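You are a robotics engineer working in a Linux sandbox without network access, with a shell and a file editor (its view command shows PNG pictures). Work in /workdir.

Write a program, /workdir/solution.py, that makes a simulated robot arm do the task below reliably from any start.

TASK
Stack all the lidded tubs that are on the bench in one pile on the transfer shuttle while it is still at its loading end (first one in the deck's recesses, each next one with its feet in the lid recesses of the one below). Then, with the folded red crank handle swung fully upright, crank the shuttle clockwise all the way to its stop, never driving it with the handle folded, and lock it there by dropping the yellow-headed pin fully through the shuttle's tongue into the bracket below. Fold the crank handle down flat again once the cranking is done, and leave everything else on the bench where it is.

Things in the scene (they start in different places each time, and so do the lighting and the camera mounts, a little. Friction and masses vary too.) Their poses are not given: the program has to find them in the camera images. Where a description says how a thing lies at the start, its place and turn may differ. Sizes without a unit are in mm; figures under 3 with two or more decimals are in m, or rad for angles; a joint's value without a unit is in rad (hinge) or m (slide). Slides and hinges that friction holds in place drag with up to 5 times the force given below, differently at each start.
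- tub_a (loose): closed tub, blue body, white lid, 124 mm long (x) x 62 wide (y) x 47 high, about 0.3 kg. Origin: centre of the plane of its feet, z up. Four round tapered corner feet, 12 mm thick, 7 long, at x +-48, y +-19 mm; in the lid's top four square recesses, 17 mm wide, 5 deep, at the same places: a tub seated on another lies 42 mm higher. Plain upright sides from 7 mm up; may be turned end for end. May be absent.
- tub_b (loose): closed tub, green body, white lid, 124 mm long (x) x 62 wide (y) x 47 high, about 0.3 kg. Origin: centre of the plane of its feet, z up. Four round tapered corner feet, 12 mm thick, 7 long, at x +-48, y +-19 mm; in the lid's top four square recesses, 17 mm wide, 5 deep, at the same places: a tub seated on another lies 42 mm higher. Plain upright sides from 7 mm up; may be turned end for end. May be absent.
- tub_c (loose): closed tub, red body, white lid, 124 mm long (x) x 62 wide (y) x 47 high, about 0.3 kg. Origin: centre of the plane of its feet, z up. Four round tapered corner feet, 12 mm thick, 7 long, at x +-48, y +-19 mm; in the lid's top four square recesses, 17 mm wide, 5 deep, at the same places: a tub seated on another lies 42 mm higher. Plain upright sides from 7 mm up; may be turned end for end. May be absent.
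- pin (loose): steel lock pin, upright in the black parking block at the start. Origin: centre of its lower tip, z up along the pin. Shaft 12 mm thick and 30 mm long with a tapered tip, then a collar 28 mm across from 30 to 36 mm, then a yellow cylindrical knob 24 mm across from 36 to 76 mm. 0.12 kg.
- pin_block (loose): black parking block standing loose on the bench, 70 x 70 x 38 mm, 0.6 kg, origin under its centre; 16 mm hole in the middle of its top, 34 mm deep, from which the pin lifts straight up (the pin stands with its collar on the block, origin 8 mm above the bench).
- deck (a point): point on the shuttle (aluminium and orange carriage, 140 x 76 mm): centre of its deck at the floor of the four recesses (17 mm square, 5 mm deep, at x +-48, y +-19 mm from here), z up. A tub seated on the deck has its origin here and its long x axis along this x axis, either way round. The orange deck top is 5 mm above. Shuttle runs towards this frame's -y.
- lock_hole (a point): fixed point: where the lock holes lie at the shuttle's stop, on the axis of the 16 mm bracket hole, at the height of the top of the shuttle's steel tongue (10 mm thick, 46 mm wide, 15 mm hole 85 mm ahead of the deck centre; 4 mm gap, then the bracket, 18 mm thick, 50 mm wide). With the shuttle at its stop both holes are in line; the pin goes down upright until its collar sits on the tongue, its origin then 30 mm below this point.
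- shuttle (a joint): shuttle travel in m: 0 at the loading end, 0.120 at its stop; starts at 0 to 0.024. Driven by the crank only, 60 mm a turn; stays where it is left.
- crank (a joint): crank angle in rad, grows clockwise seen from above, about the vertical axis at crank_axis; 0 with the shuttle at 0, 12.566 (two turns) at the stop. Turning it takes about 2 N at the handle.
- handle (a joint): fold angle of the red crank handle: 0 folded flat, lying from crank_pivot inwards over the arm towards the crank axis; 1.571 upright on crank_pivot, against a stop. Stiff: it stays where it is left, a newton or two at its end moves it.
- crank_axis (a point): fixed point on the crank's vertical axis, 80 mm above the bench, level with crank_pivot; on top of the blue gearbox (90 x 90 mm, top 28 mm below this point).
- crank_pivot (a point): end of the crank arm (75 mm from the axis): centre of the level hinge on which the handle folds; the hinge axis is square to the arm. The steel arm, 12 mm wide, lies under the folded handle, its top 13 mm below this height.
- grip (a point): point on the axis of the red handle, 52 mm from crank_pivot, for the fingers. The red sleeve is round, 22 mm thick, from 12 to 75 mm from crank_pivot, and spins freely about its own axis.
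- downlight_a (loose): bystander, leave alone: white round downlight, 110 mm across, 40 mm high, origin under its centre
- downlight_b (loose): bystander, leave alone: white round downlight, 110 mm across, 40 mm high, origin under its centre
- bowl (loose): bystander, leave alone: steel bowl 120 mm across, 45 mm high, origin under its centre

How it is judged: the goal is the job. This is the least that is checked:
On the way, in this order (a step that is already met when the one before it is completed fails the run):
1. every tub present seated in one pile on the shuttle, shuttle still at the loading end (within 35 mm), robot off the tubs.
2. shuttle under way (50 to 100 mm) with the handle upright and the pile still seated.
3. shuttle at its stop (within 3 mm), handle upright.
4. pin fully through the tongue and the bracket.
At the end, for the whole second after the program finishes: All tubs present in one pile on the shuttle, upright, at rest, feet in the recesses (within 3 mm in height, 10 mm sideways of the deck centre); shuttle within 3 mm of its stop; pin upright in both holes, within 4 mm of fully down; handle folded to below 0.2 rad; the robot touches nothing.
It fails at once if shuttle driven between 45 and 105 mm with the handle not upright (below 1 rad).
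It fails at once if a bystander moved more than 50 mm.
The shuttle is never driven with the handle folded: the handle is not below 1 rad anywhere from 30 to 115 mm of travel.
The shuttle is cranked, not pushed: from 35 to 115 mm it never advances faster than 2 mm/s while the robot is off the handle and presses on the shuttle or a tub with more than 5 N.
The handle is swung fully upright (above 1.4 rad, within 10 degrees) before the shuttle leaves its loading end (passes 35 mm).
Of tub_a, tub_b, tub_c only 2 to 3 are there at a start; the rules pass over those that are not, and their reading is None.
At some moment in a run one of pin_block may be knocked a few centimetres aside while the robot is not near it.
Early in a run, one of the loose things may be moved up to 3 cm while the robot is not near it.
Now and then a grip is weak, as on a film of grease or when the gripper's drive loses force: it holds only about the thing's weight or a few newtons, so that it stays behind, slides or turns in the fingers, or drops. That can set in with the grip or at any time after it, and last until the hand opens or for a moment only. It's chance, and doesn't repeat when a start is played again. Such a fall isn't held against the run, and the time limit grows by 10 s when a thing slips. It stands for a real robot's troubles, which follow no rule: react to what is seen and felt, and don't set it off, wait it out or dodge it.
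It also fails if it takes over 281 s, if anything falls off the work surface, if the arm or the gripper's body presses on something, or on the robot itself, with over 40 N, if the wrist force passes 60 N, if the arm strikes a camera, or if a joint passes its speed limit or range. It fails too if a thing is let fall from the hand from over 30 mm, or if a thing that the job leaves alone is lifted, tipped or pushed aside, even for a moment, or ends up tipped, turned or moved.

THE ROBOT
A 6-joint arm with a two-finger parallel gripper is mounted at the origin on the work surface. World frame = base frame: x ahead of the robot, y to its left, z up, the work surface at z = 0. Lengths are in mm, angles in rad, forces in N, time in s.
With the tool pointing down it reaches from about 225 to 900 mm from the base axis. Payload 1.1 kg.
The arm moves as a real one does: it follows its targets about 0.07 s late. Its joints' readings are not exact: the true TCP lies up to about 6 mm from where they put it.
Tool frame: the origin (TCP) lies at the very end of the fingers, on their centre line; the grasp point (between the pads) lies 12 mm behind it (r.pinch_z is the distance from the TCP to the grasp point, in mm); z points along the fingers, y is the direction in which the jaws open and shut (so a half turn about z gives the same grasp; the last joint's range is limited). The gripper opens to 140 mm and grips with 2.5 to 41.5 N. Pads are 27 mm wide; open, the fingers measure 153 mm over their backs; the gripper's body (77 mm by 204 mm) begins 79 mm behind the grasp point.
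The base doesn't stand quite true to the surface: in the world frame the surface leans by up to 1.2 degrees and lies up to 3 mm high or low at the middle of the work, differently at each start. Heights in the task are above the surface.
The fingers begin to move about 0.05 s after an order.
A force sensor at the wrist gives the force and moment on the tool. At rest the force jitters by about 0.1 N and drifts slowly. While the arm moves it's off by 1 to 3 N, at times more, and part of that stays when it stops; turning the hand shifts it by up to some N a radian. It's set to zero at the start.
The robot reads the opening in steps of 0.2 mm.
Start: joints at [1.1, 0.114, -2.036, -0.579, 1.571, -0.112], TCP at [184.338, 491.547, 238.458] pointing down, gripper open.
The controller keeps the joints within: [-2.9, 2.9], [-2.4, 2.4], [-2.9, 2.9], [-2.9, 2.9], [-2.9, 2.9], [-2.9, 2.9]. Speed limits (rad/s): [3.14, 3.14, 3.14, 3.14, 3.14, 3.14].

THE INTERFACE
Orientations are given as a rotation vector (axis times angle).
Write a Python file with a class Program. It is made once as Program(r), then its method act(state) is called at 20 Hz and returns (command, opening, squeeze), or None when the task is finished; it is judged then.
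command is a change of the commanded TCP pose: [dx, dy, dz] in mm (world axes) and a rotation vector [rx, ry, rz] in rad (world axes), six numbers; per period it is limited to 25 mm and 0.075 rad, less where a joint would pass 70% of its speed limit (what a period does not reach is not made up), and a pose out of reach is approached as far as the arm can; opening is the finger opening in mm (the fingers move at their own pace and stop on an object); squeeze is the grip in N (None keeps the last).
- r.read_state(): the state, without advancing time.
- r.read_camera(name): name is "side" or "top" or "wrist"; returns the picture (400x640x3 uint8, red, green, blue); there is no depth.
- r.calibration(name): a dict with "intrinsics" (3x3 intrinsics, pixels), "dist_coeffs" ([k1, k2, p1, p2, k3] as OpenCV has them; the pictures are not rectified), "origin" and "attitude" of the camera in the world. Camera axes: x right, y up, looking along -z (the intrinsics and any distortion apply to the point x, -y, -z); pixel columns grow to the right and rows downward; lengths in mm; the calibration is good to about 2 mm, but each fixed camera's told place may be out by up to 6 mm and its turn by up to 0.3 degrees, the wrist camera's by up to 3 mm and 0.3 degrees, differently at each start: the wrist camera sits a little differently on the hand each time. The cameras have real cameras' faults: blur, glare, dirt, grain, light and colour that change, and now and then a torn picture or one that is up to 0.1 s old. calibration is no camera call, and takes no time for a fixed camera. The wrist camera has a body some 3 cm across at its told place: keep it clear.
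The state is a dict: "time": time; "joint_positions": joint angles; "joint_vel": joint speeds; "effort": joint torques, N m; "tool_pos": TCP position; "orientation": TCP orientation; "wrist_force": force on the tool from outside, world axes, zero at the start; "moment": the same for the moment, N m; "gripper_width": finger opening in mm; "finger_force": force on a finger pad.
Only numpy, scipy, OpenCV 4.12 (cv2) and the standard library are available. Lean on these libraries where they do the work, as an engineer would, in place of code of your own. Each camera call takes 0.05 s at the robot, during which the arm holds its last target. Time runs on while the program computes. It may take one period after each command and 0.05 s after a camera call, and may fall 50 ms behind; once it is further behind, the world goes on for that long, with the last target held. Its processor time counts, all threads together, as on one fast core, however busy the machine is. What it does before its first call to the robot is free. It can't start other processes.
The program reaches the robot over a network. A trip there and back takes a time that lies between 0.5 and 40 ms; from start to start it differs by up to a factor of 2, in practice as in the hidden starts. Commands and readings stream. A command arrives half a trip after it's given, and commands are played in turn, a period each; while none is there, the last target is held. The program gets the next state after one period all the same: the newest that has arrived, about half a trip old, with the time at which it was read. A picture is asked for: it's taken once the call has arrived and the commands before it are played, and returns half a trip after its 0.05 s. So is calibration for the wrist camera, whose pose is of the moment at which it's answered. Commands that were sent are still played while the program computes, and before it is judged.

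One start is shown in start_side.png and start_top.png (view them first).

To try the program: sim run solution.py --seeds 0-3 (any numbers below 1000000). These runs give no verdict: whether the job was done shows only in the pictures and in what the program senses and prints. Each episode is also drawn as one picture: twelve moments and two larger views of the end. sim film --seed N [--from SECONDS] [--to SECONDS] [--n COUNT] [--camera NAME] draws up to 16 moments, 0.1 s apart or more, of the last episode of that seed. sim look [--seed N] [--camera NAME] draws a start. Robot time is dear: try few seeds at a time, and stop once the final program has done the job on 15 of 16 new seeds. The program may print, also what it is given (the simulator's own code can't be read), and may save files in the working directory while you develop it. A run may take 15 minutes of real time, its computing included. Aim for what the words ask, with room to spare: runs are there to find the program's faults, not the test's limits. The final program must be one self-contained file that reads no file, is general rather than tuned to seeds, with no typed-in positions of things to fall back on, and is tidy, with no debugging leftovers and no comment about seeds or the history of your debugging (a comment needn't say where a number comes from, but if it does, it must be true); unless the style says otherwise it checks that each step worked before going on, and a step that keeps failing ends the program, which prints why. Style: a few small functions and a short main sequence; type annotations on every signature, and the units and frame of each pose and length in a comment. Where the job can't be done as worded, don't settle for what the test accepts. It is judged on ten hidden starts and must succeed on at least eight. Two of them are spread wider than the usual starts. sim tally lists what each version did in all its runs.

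View /workdir/start_side.png

View /workdir/start_top.png

```bash
cd /workdir; ls -la; sim --help; sim run --help; sim film --help; sim look --help; nproc; python3 -V
```

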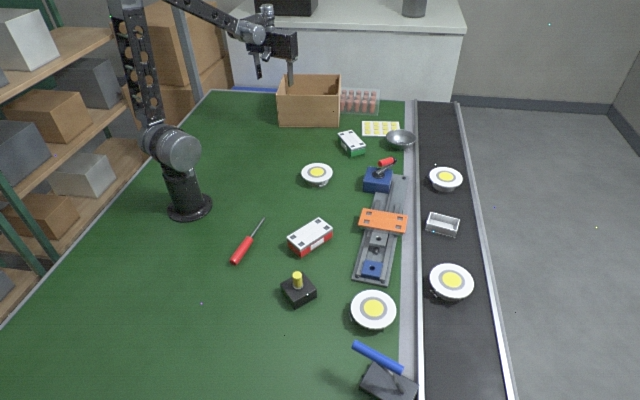

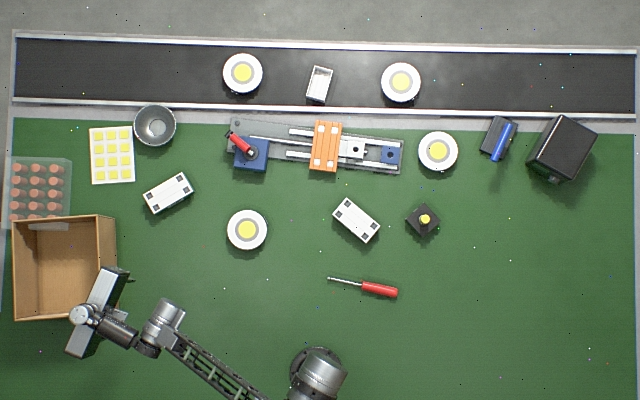

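```text
total 744
drwxr-xr-x  3 agent agent   4096 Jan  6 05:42 .
drwxr-xr-x 23 root  root    4096 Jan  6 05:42 ..
drwxr-xr-x  2 agent agent   4096 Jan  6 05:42 pics
-rw-r--r--  1 agent agent 364936 Jan  1  1970 start_side.png
-rw-r--r--  1 agent agent 377971 Jan  1  1970 start_top.png
usage: sim [-h] {run,look,film,tally} ...

positional arguments:
  {run,look,film,tally}

options:
  -h, --help            show this help message and exit
usage: sim run [-h] [--seeds SEEDS] [--film] program

positional arguments:
  program

options:
  -h, --help     show this help message and exit
  --seeds SEEDS
  --film
usage: sim film [-h] [--seed SEED] [--from START] [--to STOP] [--n N]
                [--camera CAMERA]

options:
  -h, --help       show this help message and exit
  --seed SEED
  --from START
  --to STOP
  --n N
  --camera CAMERA
usage: sim look [-h] [--seed SEED] [--camera CAMERA]

options:
  -h, --help       show this help message and exit
  --seed SEED
  --camera CAMERA
4
Python 3.13.15
```

```bash
cd /workdir; mkdir -p dev; cat > dev/cap.py <<'E'
import numpy as np, cv2, pickle, time, os
class Program:
    def __init__(s,r):
        s.r=r
    def act(s,st):
        r=s.r
        d={'st':st,'pinch':r.pinch_z}
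        for n in ('top','side','wrist'):
            d[n]=([r.read_camera(n) for _ in range(3)],r.calibration(n))
        tag=str(time.time_ns())
        pickle.dump(d,open(f'/workdir/dev/cap_{tag}.pkl','wb'))
        print(tag, os.getcwd(), st, [ (n,d[n][1]) for n in ('top','side','wrist')], dir(r))
        return None
E
time sim run dev/cap.py --seeds 0; ls -R . | head -30; sim tally
```

```text
seed 0: ran (2.11 s)
  peaks (forces smoothed over 0.04 s; joint_speed as a share of its limit): {'wrist_N': 0.02, 'joint_speed': 0.0}
  printed:
    1799214917289028680 /workdir {'time': 0.0, 'joint_positions': array([ 1.09999934,  0.11381367, -2.0357281 , -0.57775604,  1.57080831,
           -0.11200746]), 'joint_vel': array([ 7.23299135e-04, -5.37828420e-04, -7.41652421e-04,  6.25084540e-04,
           -1.02251856e-03,  4.20544231e-05]), 'effort': array([ 2.67172889e-03, -1.47317292e+01,  1.11071304e+01, -2.19316458e+00,
           -2.07442620e-02,  2.10225270e-02]), 'tool_pos': array([184.2413401 , 491.36153495, 238.30814464]), 'orientation': array([ 2.58179519e+00,  1.78914923e+00, -1.37706342e-03]), 'wrist_force': array([0., 0., 0.]), 'moment': array([-8.96899498e-05, -1.26196625e-03,  7.63376508e-04]), 'finger_force': 0.0, 'gripper_width': 139.60500000000002} [('top', {'intrinsics': array([[707.3,   0. , 329. ],
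           [  0. , 707.3, 208.4],
           [  0. ,   0. ,   1. ]]), 'dist_coeffs': array([0.0956, 0.    , 0.    , 0.    , 0.    ]), 'origin': array([ 299.78708801,  -48.6958182 , 2010.9056639 ]), 'attitude': array([ 0.07279462, -0.05668205, -1.57759774])}), ('side', {'intrinsics': array([[390.7 ,   0.  , 324.14],
           [  0.  , 390.15, 202.49],
           [  0.  ,   0.  ,   1.  ]]), 'dist_coeffs': array([-0.05513,  0.06234, -0.00062,  0.00087, -0.02063]), 'origin': array([ 626.37617034, -878.84745427,  819.46859327]), 'attitude': array([0.86527569, 0.07888222, 0.19171233])}), ('wrist', {'intrinsics': array([[393.1 ,   0.  , 321.73],
           [  0.  , 392.61, 201.  ],
           [  0.  ,   0.  ,   1.  ]]), 'dist_coeffs': array([-5.357e-02,  5.939e-02, -7.800e-04, -1.000e-05, -2.017e-02]), 'origin': array([232.04995466, 562.05555819, 409.9840579 ]), 'attitude': array([-0.28310799,  0.05236255, -0.35600494])})] ['MotionError', '__class__', '__delattr__', '__dict__', '__dir__', '__doc__', '__eq__', '__format__', '__ge__', '__getattribute__', '__getstate__', '__gt__', '__hash__', '__init__', '__init_subclass__', '__le__', '__lt__', '__module__', '__ne__', '__new__', '__reduce__', '__reduce_ex__', '__repr__', '__setattr__', '__sizeof__', '__str__', '__subclasshook__', '__weakref__', 'calibration', 'pinch_z', 'read_camera', 'read_state']
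1 run
.:
dev
pics
start_side.png
start_top.png

./dev:
cap.py
cap_1799214917289028680.pkl

./pics:
version 1, dev/cap.py: 1 runs, on seeds 0; peak wrist force 0 N, highest fall 0 mm, largest shift of a thing to be left alone 0 mm
The program as it stands hasn't run.

real	0m9.795s
user	0m0.031s
sys	0m0.023s
```

```bash
cd /workdir; for s in 1 2 3 4 5 6 7 8; do sim look --seed $s --camera top; done; ls pics
```

```text
picture: /workdir/pics/look_1.png
picture: /workdir/pics/look_2.png
picture: /workdir/pics/look_3.png
picture: /workdir/pics/look_4.png
picture: /workdir/pics/look_5.png
picture: /workdir/pics/look_6.png
picture: /workdir/pics/look_7.png
picture: /workdir/pics/look_8.png
look_1.png
look_2.png
look_3.png
look_4.png
look_5.png
look_6.png
look_7.png
look_8.png
```

```bash
cd /workdir; python3 -c "
import cv2,numpy as np
I=[cv2.imread(f'pics/look_{i}.png') for i in range(1,9)];print(I[0].shape)
cv2.imwrite('dev/m.png',np.vstack([np.hstack(I[i:i+2]) for i in range(0,8,2)]))
import pickle,glob
d=pickle.load(open(glob.glob('dev/cap_*')[0],'rb'))
a=cv2.resize(d['top'][0][0][80:280,160:480,::-1],None,fx=4,fy=4,interpolation=cv2.INTER_CUBIC)
cv2.imwrite('dev/w.png',np.vstack([a,np.hstack([d['wrist'][0][0][...,::-1],d['side'][0][0][...,::-1]])]))
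"
```

View /workdir/dev/m.png

View /workdir/dev/w.png

```text
(400, 640, 3)
```

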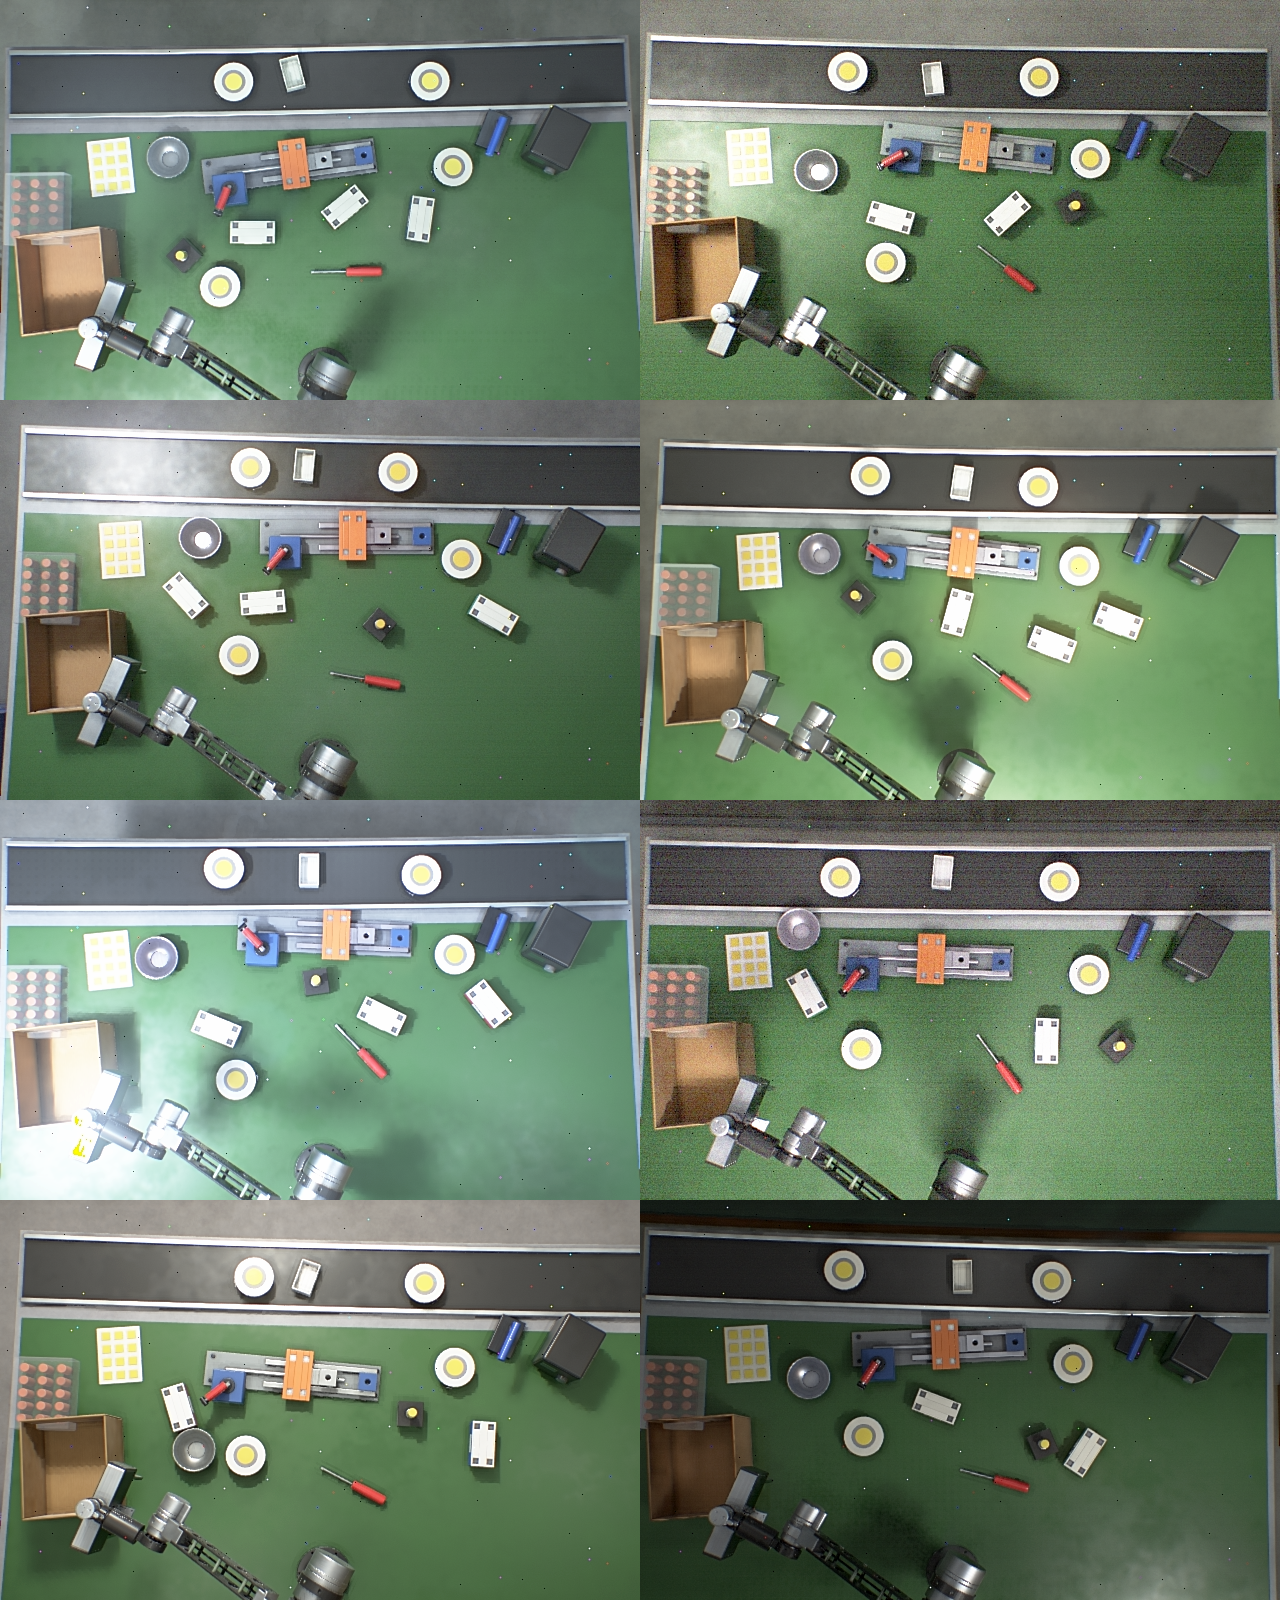

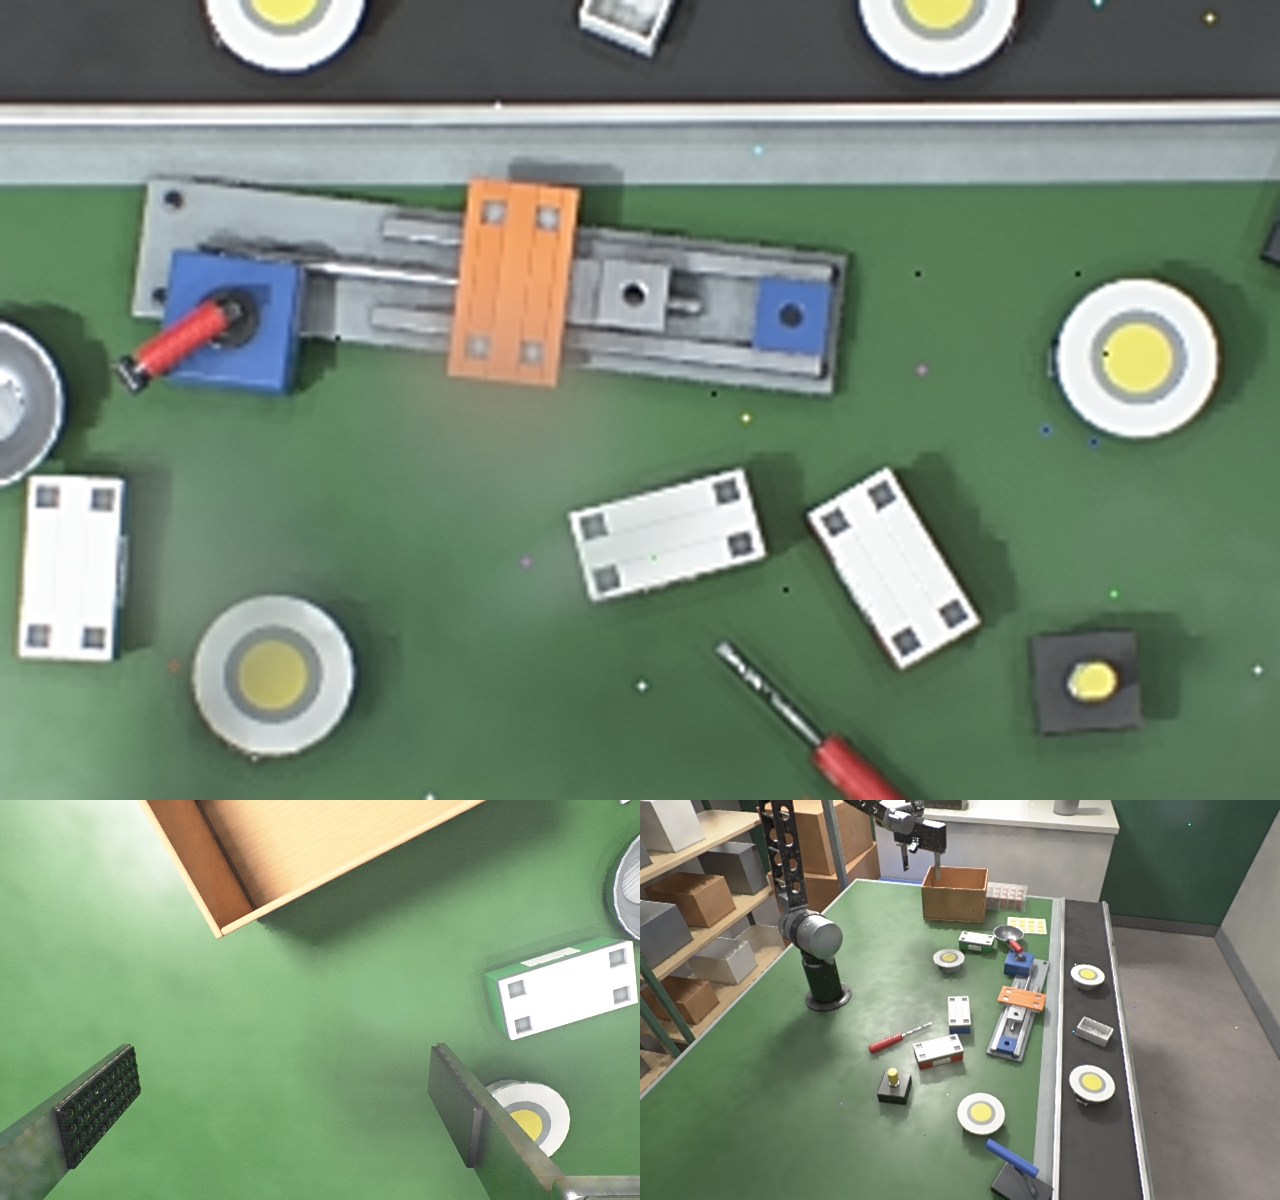

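```bash
cd /workdir; cat > dev/geo.py <<'E'
import numpy as np, cv2
from scipy.spatial.transform import Rotation as Rot
def proj(c,P):
    R=Rot.from_rotvec(c['attitude']).as_matrix()*[1,-1,-1]
    q=(np.asarray(P,float).reshape(-1,3)-c['origin'])@R
    return cv2.projectPoints(q,np.zeros(3),np.zeros(3),c['intrinsics'],c['dist_coeffs'])[0].reshape(-1,2)
def hit(c,uv,z):
    R=Rot.from_rotvec(c['attitude']).as_matrix()*[1,-1,-1]
    n=cv2.undistortPoints(np.array(uv,float).reshape(-1,1,2),c['intrinsics'],c['dist_coeffs']).reshape(-1,2)
    d=np.c_[n,np.ones(len(n))]@R.T
    return c['origin']+d*((z-c['origin'][2])/d[:,2:])
E
cd dev; python3 -c "
from geo import *
import pickle,glob
d=pickle.load(open(glob.glob('cap_*')[0],'rb'));c=d['top'][1]
for n,u,v,z in [('deck',513,282,50),('axis',228,315,80),('piv',130,374,80),('tongue',634,294,45),('lock',790,315,30),('t1',668,535,47),('t2',894,567,47),('t3',71,568,47),('pin',1096,681,84)]:
  print(n,hit(c,[(u+.5)/4-.5+160,(v+.5)/4-.5+80],z).round(1))
st=d['st'];w=d['wrist'][1];R=Rot.from_rotvec(st['orientation'])
print(R.inv().apply(w['origin']-st['tool_pos']),(R.inv()*Rot.from_rotvec(w['attitude'])).as_matrix(),d['pinch'])
"
cd ..; for s in $(seq 9 40); do sim look --seed $s --camera top >/dev/null; done
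```

```text
deck [[626.4  84.8  50. ]]
axis [[599.9 278.8  80. ]]
piv [[559.5 345.7  80. ]]
tongue [[6.18e+02 2.00e-01 4.50e+01]]
lock [[ 604.4 -109.5   30. ]]
t1 [[448.1 -22.4  47. ]]
t2 [[ 424.5 -179.3   47. ]]
t3 [[428.6 392.   47. ]]
pin [[ 343.8 -312.2   84. ]]
[  82.81137469   19.91967252 -171.75974676] [[ 1.72914249e-04  9.59550347e-01  2.81537035e-01]
 [ 9.99999571e-01 -4.22061219e-04  8.24313625e-04]
 [ 9.09796290e-04  2.81536772e-01 -9.59550008e-01]] 11.5
```

```bash
cd /workdir; cat > dev/ex.py <<'E'
import numpy as np, cv2, pickle
from scipy.spatial.transform import Rotation as Rot
def down(y): return Rot.from_euler('z',y)*Rot.from_euler('x',np.pi)
class Program:
    def __init__(s,r):
        s.r=r; s.st=r.read_state(); s.p=s.st['tool_pos'].copy(); s.R=Rot.from_rotvec(s.st['orientation']); s.o=140; s.g=s.main(); s.D={}; s.L=[]
    def act(s,st):
        s.st=st; s.L.append((st,s.p.copy(),s.R.as_rotvec()))
        return next(s.g,None)
    def move(s,p,yaw,v=250):
        p=np.array(p,float);R=down(yaw);dp=p-s.p;dr=(R*s.R.inv()).as_rotvec()
        n=int(max(np.linalg.norm(dp)/v,np.linalg.norm(dr)/.8,.4)*20)+1
        f=np.diff((1-np.cos(np.linspace(0,np.pi,n+1)))/2)
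        for k in f:
            s.p=s.p+dp*k; s.R=Rot.from_rotvec(dr*k)*s.R
            yield np.r_[dp*k,dr*k],s.o,25
    def wait(s,n):
        for _ in range(n): yield np.zeros(6),s.o,25
    def snap(s,name):
        yield from s.wait(8)
        s.D[name]=([s.r.read_camera('wrist') for _ in range(3)],s.r.calibration('wrist'),s.r.read_state())
        st=s.st
        print(name,round(st['time'],1),(st['tool_pos']-s.p).round(2),st['joint_positions'].round(3),st['wrist_force'].round(1),st['gripper_width'],st['finger_force'])
    def main(s):
        yield from s.move([428,392,150],.7); yield from s.snap('t3')
        yield from s.move([580,310,170],0); yield from s.snap('crank0')
        yield from s.move([580,310,130],-1.03); yield from s.snap('crank1')
        yield from s.move([580,310,130],.6); yield from s.snap('crank2')
        yield from s.move([580,310,130],2.1); yield from s.snap('crank3')
        yield from s.move([626,85,130],1.45); yield from s.snap('deck1')
        yield from s.move([610,85,110],-.1); yield from s.snap('deck0')
        yield from s.move([626,85,130],-1.67); yield from s.snap('deck2')
        yield from s.move([610,-40,110],-1.67); yield from s.snap('lock0')
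        yield from s.move([590,-60,110],-.1); yield from s.snap('lock1')
        yield from s.move([344,-312,130],-.7); yield from s.snap('pin')
        s.o=24
        yield from s.move([344,-312,100],-.7); yield from s.wait(20); yield from s.snap('pin2')
        s.o=100
        yield from s.move([424,-179,110],.5); yield from s.snap('t2')
        yield from s.move([424,-179,16],.5,80); yield from s.snap('t2low')
        s.o=0
        yield from s.wait(20); yield from s.snap('t2grip')
        yield from s.move([424,-179,40],.5,80); yield from s.snap('t2up')
        yield from s.move([424,-179,17],.5,40)
        for i in range(40):
            s.p[2]-=.3
            yield np.array([0,0,-.3,0,0,0]),0,25
            if s.st['wrist_force'][2]>15: break
        s.o=100; yield from s.wait(10)
        pickle.dump((s.D,s.L),open('dev/ex.pkl','wb'))
E
time sim run dev/ex.py --seeds 0; cd dev; python3 -c "
import pickle,cv2,numpy as np
D,L=pickle.load(open('ex.pkl','rb'))
I=[v[0][0][...,::-1] for v in D.values()]
for k in (0,1): cv2.imwrite(f'm{k}.png',np.vstack([np.hstack(I[i:i+2]) for i in range(8*k,8*k+8,2)]))
for st,p,r in L[-40:]: print(round(st['time'],2),p[2].round(2),st['tool_pos'].round(2),st['wrist_force'].round(1),st['gripper_width'],st['finger_force'])
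from geo import *
for k,(i,w,st) in D.items():
  R=Rot.from_rotvec(st['orientation']);print(R.inv().apply(w['origin']-st['tool_pos']).round(2),(R.inv()*Rot.from_rotvec(w['attitude'])).as_rotvec().round(4))
"
```

View /workdir/dev/m0.png

View /workdir/dev/m1.png

```text
seed 0: ran (35.98 s)
  peaks (forces smoothed over 0.04 s; joint_speed as a share of its limit): {'wrist_N': 17.21, 'joint_speed': 0.4}
  printed:
    t3 1.5 [ 0.05 -0.05  0.05] [ 0.64   0.366 -1.996 -0.792  1.571 -0.06 ] [ 0.2  0.1 -0. ] 139.60500000000002 0.0
    crank0 3.1 [0.58 0.23 0.79] [ 0.402  0.473 -1.749 -0.654  1.57   0.402] [ 0.6 -0.3 -0.2] 139.60500000000002 0.0
    crank1 5.1 [-0.06  0.21  0.01] [ 0.402  0.534 -1.783 -0.746  1.57   1.432] [-0.1 -1.  -0.2] 139.60500000000002 0.0
    crank2 7.9 [-0.06  0.39 -0.02] [ 0.402  0.534 -1.784 -0.748  1.571 -0.198] [ 0.5 -0.  -0.1] 139.60500000000002 0.0
    crank3 10.5 [-0.16  0.12 -0.18] [ 0.401  0.534 -1.784 -0.747  1.572 -1.699] [-0.5 -0.   0.2] 139.60500000000002 0.0
    deck1 12.1 [0.08 0.21 0.29] [ 0.042  0.489 -1.863 -0.782  1.572 -1.408] [ 0.   0.1 -0.1] 139.60500000000002 0.0
    deck0 14.8 [0.17 0.22 0.22] [ 0.043  0.498 -1.924 -0.852  1.571  0.144] [ 0.4 -0.7  0.1] 139.60500000000002 0.0
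    deck2 17.4 [-0.08  0.74 -0.04] [ 0.043  0.49  -1.863 -0.781  1.57   1.713] [-0.2 -1.2 -0. ] 139.60500000000002 0.0
    lock0 18.7 [0.38 0.21 0.66] [-0.161  0.491 -1.937 -0.857  1.57   1.509] [-0.2 -1.  -0. ] 139.60500000000002 0.0
    lock1 21.4 [0.07 0.36 0.02] [-0.2    0.462 -1.991 -0.883  1.571 -0.1  ] [ 0.4 -0.2 -0. ] 139.60500000000002 0.0
    pin 23.5 [-0.21  0.27  0.38] [-0.863  0.2   -2.326 -0.957  1.571 -0.163] [ 0.3 -0.3 -0. ] 139.60500000000002 0.0
    pin2 25.7 [0.12 0.23 0.17] [-0.863  0.282 -2.351 -1.063  1.571 -0.163] [ 0.3 -0.6  0.2] 23.985 0.0
    t2 27.9 [0.13 0.27 0.44] [-0.527  0.246 -2.354 -1.031  1.571 -1.027] [ 0.1 -0.2  0.1] 100.04 0.0
    t2low 29.8 [0.2  0.26 0.12] [-0.527  0.537 -2.395 -1.361  1.571 -1.027] [ 0.4 -0.  -0.1] 100.04 0.0
    t2grip 31.5 [-0.08  0.28  0.07] [-0.527  0.536 -2.395 -1.361  1.572 -1.027] [ 0.6  0.1 -0.4] 62.114999999999995 24.797729160636663
    t2up 32.6 [-0.2   0.25  0.05] [-0.527  0.458 -2.392 -1.28   1.572 -1.027] [ 0.3 -0.1 -2.5] 62.114999999999995 24.79366390965879
seed 0 drawn, picture: /workdir/pics/film_2_0.png
1 run
32.41 40.0 [ 424.17 -178.93   40.98] [ 0.3  0.4 -2.4] 62.114999999999995 24.793907962739468
32.46 40.0 [ 424.02 -178.85   40.62] [ 0.2  0.3 -2.3] 62.114999999999995 24.793899580836296
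32.51 40.0 [ 423.9  -178.8    40.33] [ 0.3  0.2 -2.7] 62.114999999999995 24.793288791552186
32.56 40.0 [ 423.83 -178.77   40.16] [ 0.4  0.1 -2.6] 62.114999999999995 24.79408205486834
32.61 40.0 [ 423.8  -178.75   40.05] [ 0.3 -0.1 -2.5] 62.114999999999995 24.79366390965879
32.95 39.61 [ 424.02 -178.9    40.12] [ 0.4 -0.  -2.5] 62.114999999999995 24.794264808297157
33.0 38.46 [ 424.   -178.89   40.04] [ 0.3 -0.2 -2.1] 62.114999999999995 24.793799556791782
33.05 36.63 [ 423.86 -178.81   39.53] [ 0.2  0.2 -2.3] 62.114999999999995 24.793510772287846
33.1 34.25 [ 424.12 -178.96   38.65] [ 0.3  0.3 -1.7] 62.114999999999995 24.793746136128902
33.15 31.48 [ 424.5  -179.18   37.08] [ 1.2  0.2 -2.2] 62.114999999999995 24.794476088136435
33.2 28.5 [ 424.76 -179.33   34.76] [ 0.9  0.1 -2.1] 62.114999999999995 24.793403763324022
33.25 25.52 [ 424.92 -179.43   31.91] [ 1.3  0.1 -2.2] 62.114999999999995 24.79415863752365
33.3 22.75 [ 424.83 -179.37   28.71] [ 0.8  0.4 -2.2] 62.114999999999995 24.79372945614159
33.35 20.37 [ 424.55 -179.21   25.43] [ 1.3 -0.5 -2.3] 62.114999999999995 24.793547624722123
33.4 18.54 [ 424.23 -179.02   22.37] [ 0.2  0.2 -2.4] 62.114999999999995 24.793122801929712
33.45 17.39 [ 423.98 -178.88   19.81] [ 0.2  0.5 -2.7] 62.114999999999995 24.794190544635057
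33.5 17.0 [ 423.82 -178.79   17.9 ] [ 0.3  0.4 -2.6] 62.114999999999995 24.793690284714103
33.55 16.7 [ 423.74 -178.74   16.78] [ 0.3 -0.1 -2.8] 62.114999999999995 24.793399404734373
33.6 16.4 [ 423.79 -178.77   16.42] [ 0.5 -0.1 -2.9] 62.114999999999995 24.79346103966236
33.65 16.1 [ 424.   -178.89   16.5 ] [ 0.6  0.  -2.4] 62.114999999999995 24.794360138475895
33.7 15.8 [ 424.2  -179.01   16.6 ] [ 0.5  0.  -2.3] 62.114999999999995 24.79322944767773
33.75 15.5 [ 424.31 -179.07   16.53] [ 0.5 -0.2 -2.6] 62.114999999999995 24.792765704914927
33.8 15.2 [ 424.34 -179.09   16.31] [ 0.7 -0.1 -2.4] 62.114999999999995 24.79411968961358
33.85 14.9 [ 424.4  -179.12   16.07] [-0.4  0.2  1.4] 62.114999999999995 24.80980488471687
33.9 14.6 [ 424.7  -179.29   16.07] [-0.5  0.3  3.6] 62.114999999999995 24.81609346412852
33.95 14.3 [ 424.91 -179.4    16.05] [-1.3  0.6  7. ] 62.114999999999995 24.831192021291084
34.0 14.0 [ 425.13 -179.53   16.04] [-1.5  0.6  9.3] 62.114999999999995 24.842624114539404
34.05 13.7 [ 425.35 -179.65   16.03] [-2.   0.9 11.1] 62.114999999999995 24.85112527064871
34.1 13.4 [ 425.57 -179.78   16.02] [-2.3  1.1 13.1] 62.114999999999995 24.861306966428742
34.15 13.1 [ 425.78 -179.9    16.01] [-2.4  1.2 15.1] 62.114999999999995 24.871626511173872
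34.2 13.1 [ 425.99 -180.02   16.  ] [-2.9  1.4 16.9] 62.114999999999995 24.881883496527735
34.25 13.1 [ 425.98 -180.08   15.76] [ 1.6 -1.5  0.4] 62.935 0.10482489809419349
34.3 13.1 [ 425.16 -179.62   14.74] [ 0.  -0.5 -0.3] 69.495 0.0
34.35 13.1 [ 424.82 -179.4    14.1 ] [ 0.7 -0.1  0. ] 78.925 0.0
34.4 13.1 [ 424.62 -179.27   13.75] [ 0.6 -0.1 -0.1] 89.38 0.0
34.45 13.1 [ 424.49 -179.2    13.56] [ 0.4 -0.2  0. ] 96.35 0.0
34.5 13.1 [ 424.41 -179.16   13.47] [ 0.5 -0.2  0.3] 98.605 0.0
34.55 13.1 [ 424.36 -179.13   13.43] [ 0.4 -0.1  0.2] 99.63 0.0
34.6 13.1 [ 424.32 -179.11   13.4 ] [ 0.4 -0.2  0.2] 99.835 0.0
34.65 13.1 [ 424.29 -179.09   13.37] [ 0.5 -0.2  0.3] 100.04 0.0
[  82.81   19.92 -171.74] [2.069  2.0684 0.2982]
[  82.81   19.92 -171.73] [2.069  2.0684 0.2982]
[  82.81   19.92 -171.74] [2.069  2.0684 0.2982]
[  82.81   19.92 -171.73] [2.069  2.0684 0.2982]
[  82.81   19.92 -171.74] [2.069  2.0684 0.2982]
[  82.81   19.92 -171.74] [2.069  2.0684 0.2982]
[  82.81   19.92 -171.74] [2.069  2.0684 0.2982]
[  82.8    19.92 -171.74] [2.069  2.0684 0.2982]
[  82.8    19.92 -171.73] [2.069  2.0684 0.2982]
[  82.81   19.92 -171.74] [2.069  2.0684 0.2982]
[  82.81   19.92 -171.74] [2.069  2.0684 0.2982]
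[  82.81   19.92 -171.73] [2.069  2.0684 0.2982]
[  82.81   19.92 -171.74] [2.069  2.0684 0.2982]
[  82.81   19.92 -171.73] [2.069  2.0684 0.2982]
[  82.81   19.92 -171.74] [2.069  2.0684 0.2982]
[  82.8    19.92 -171.74] [2.069  2.0684 0.2982]

real	1m13.718s
user	0m0.019s
sys	0m0.014s
```

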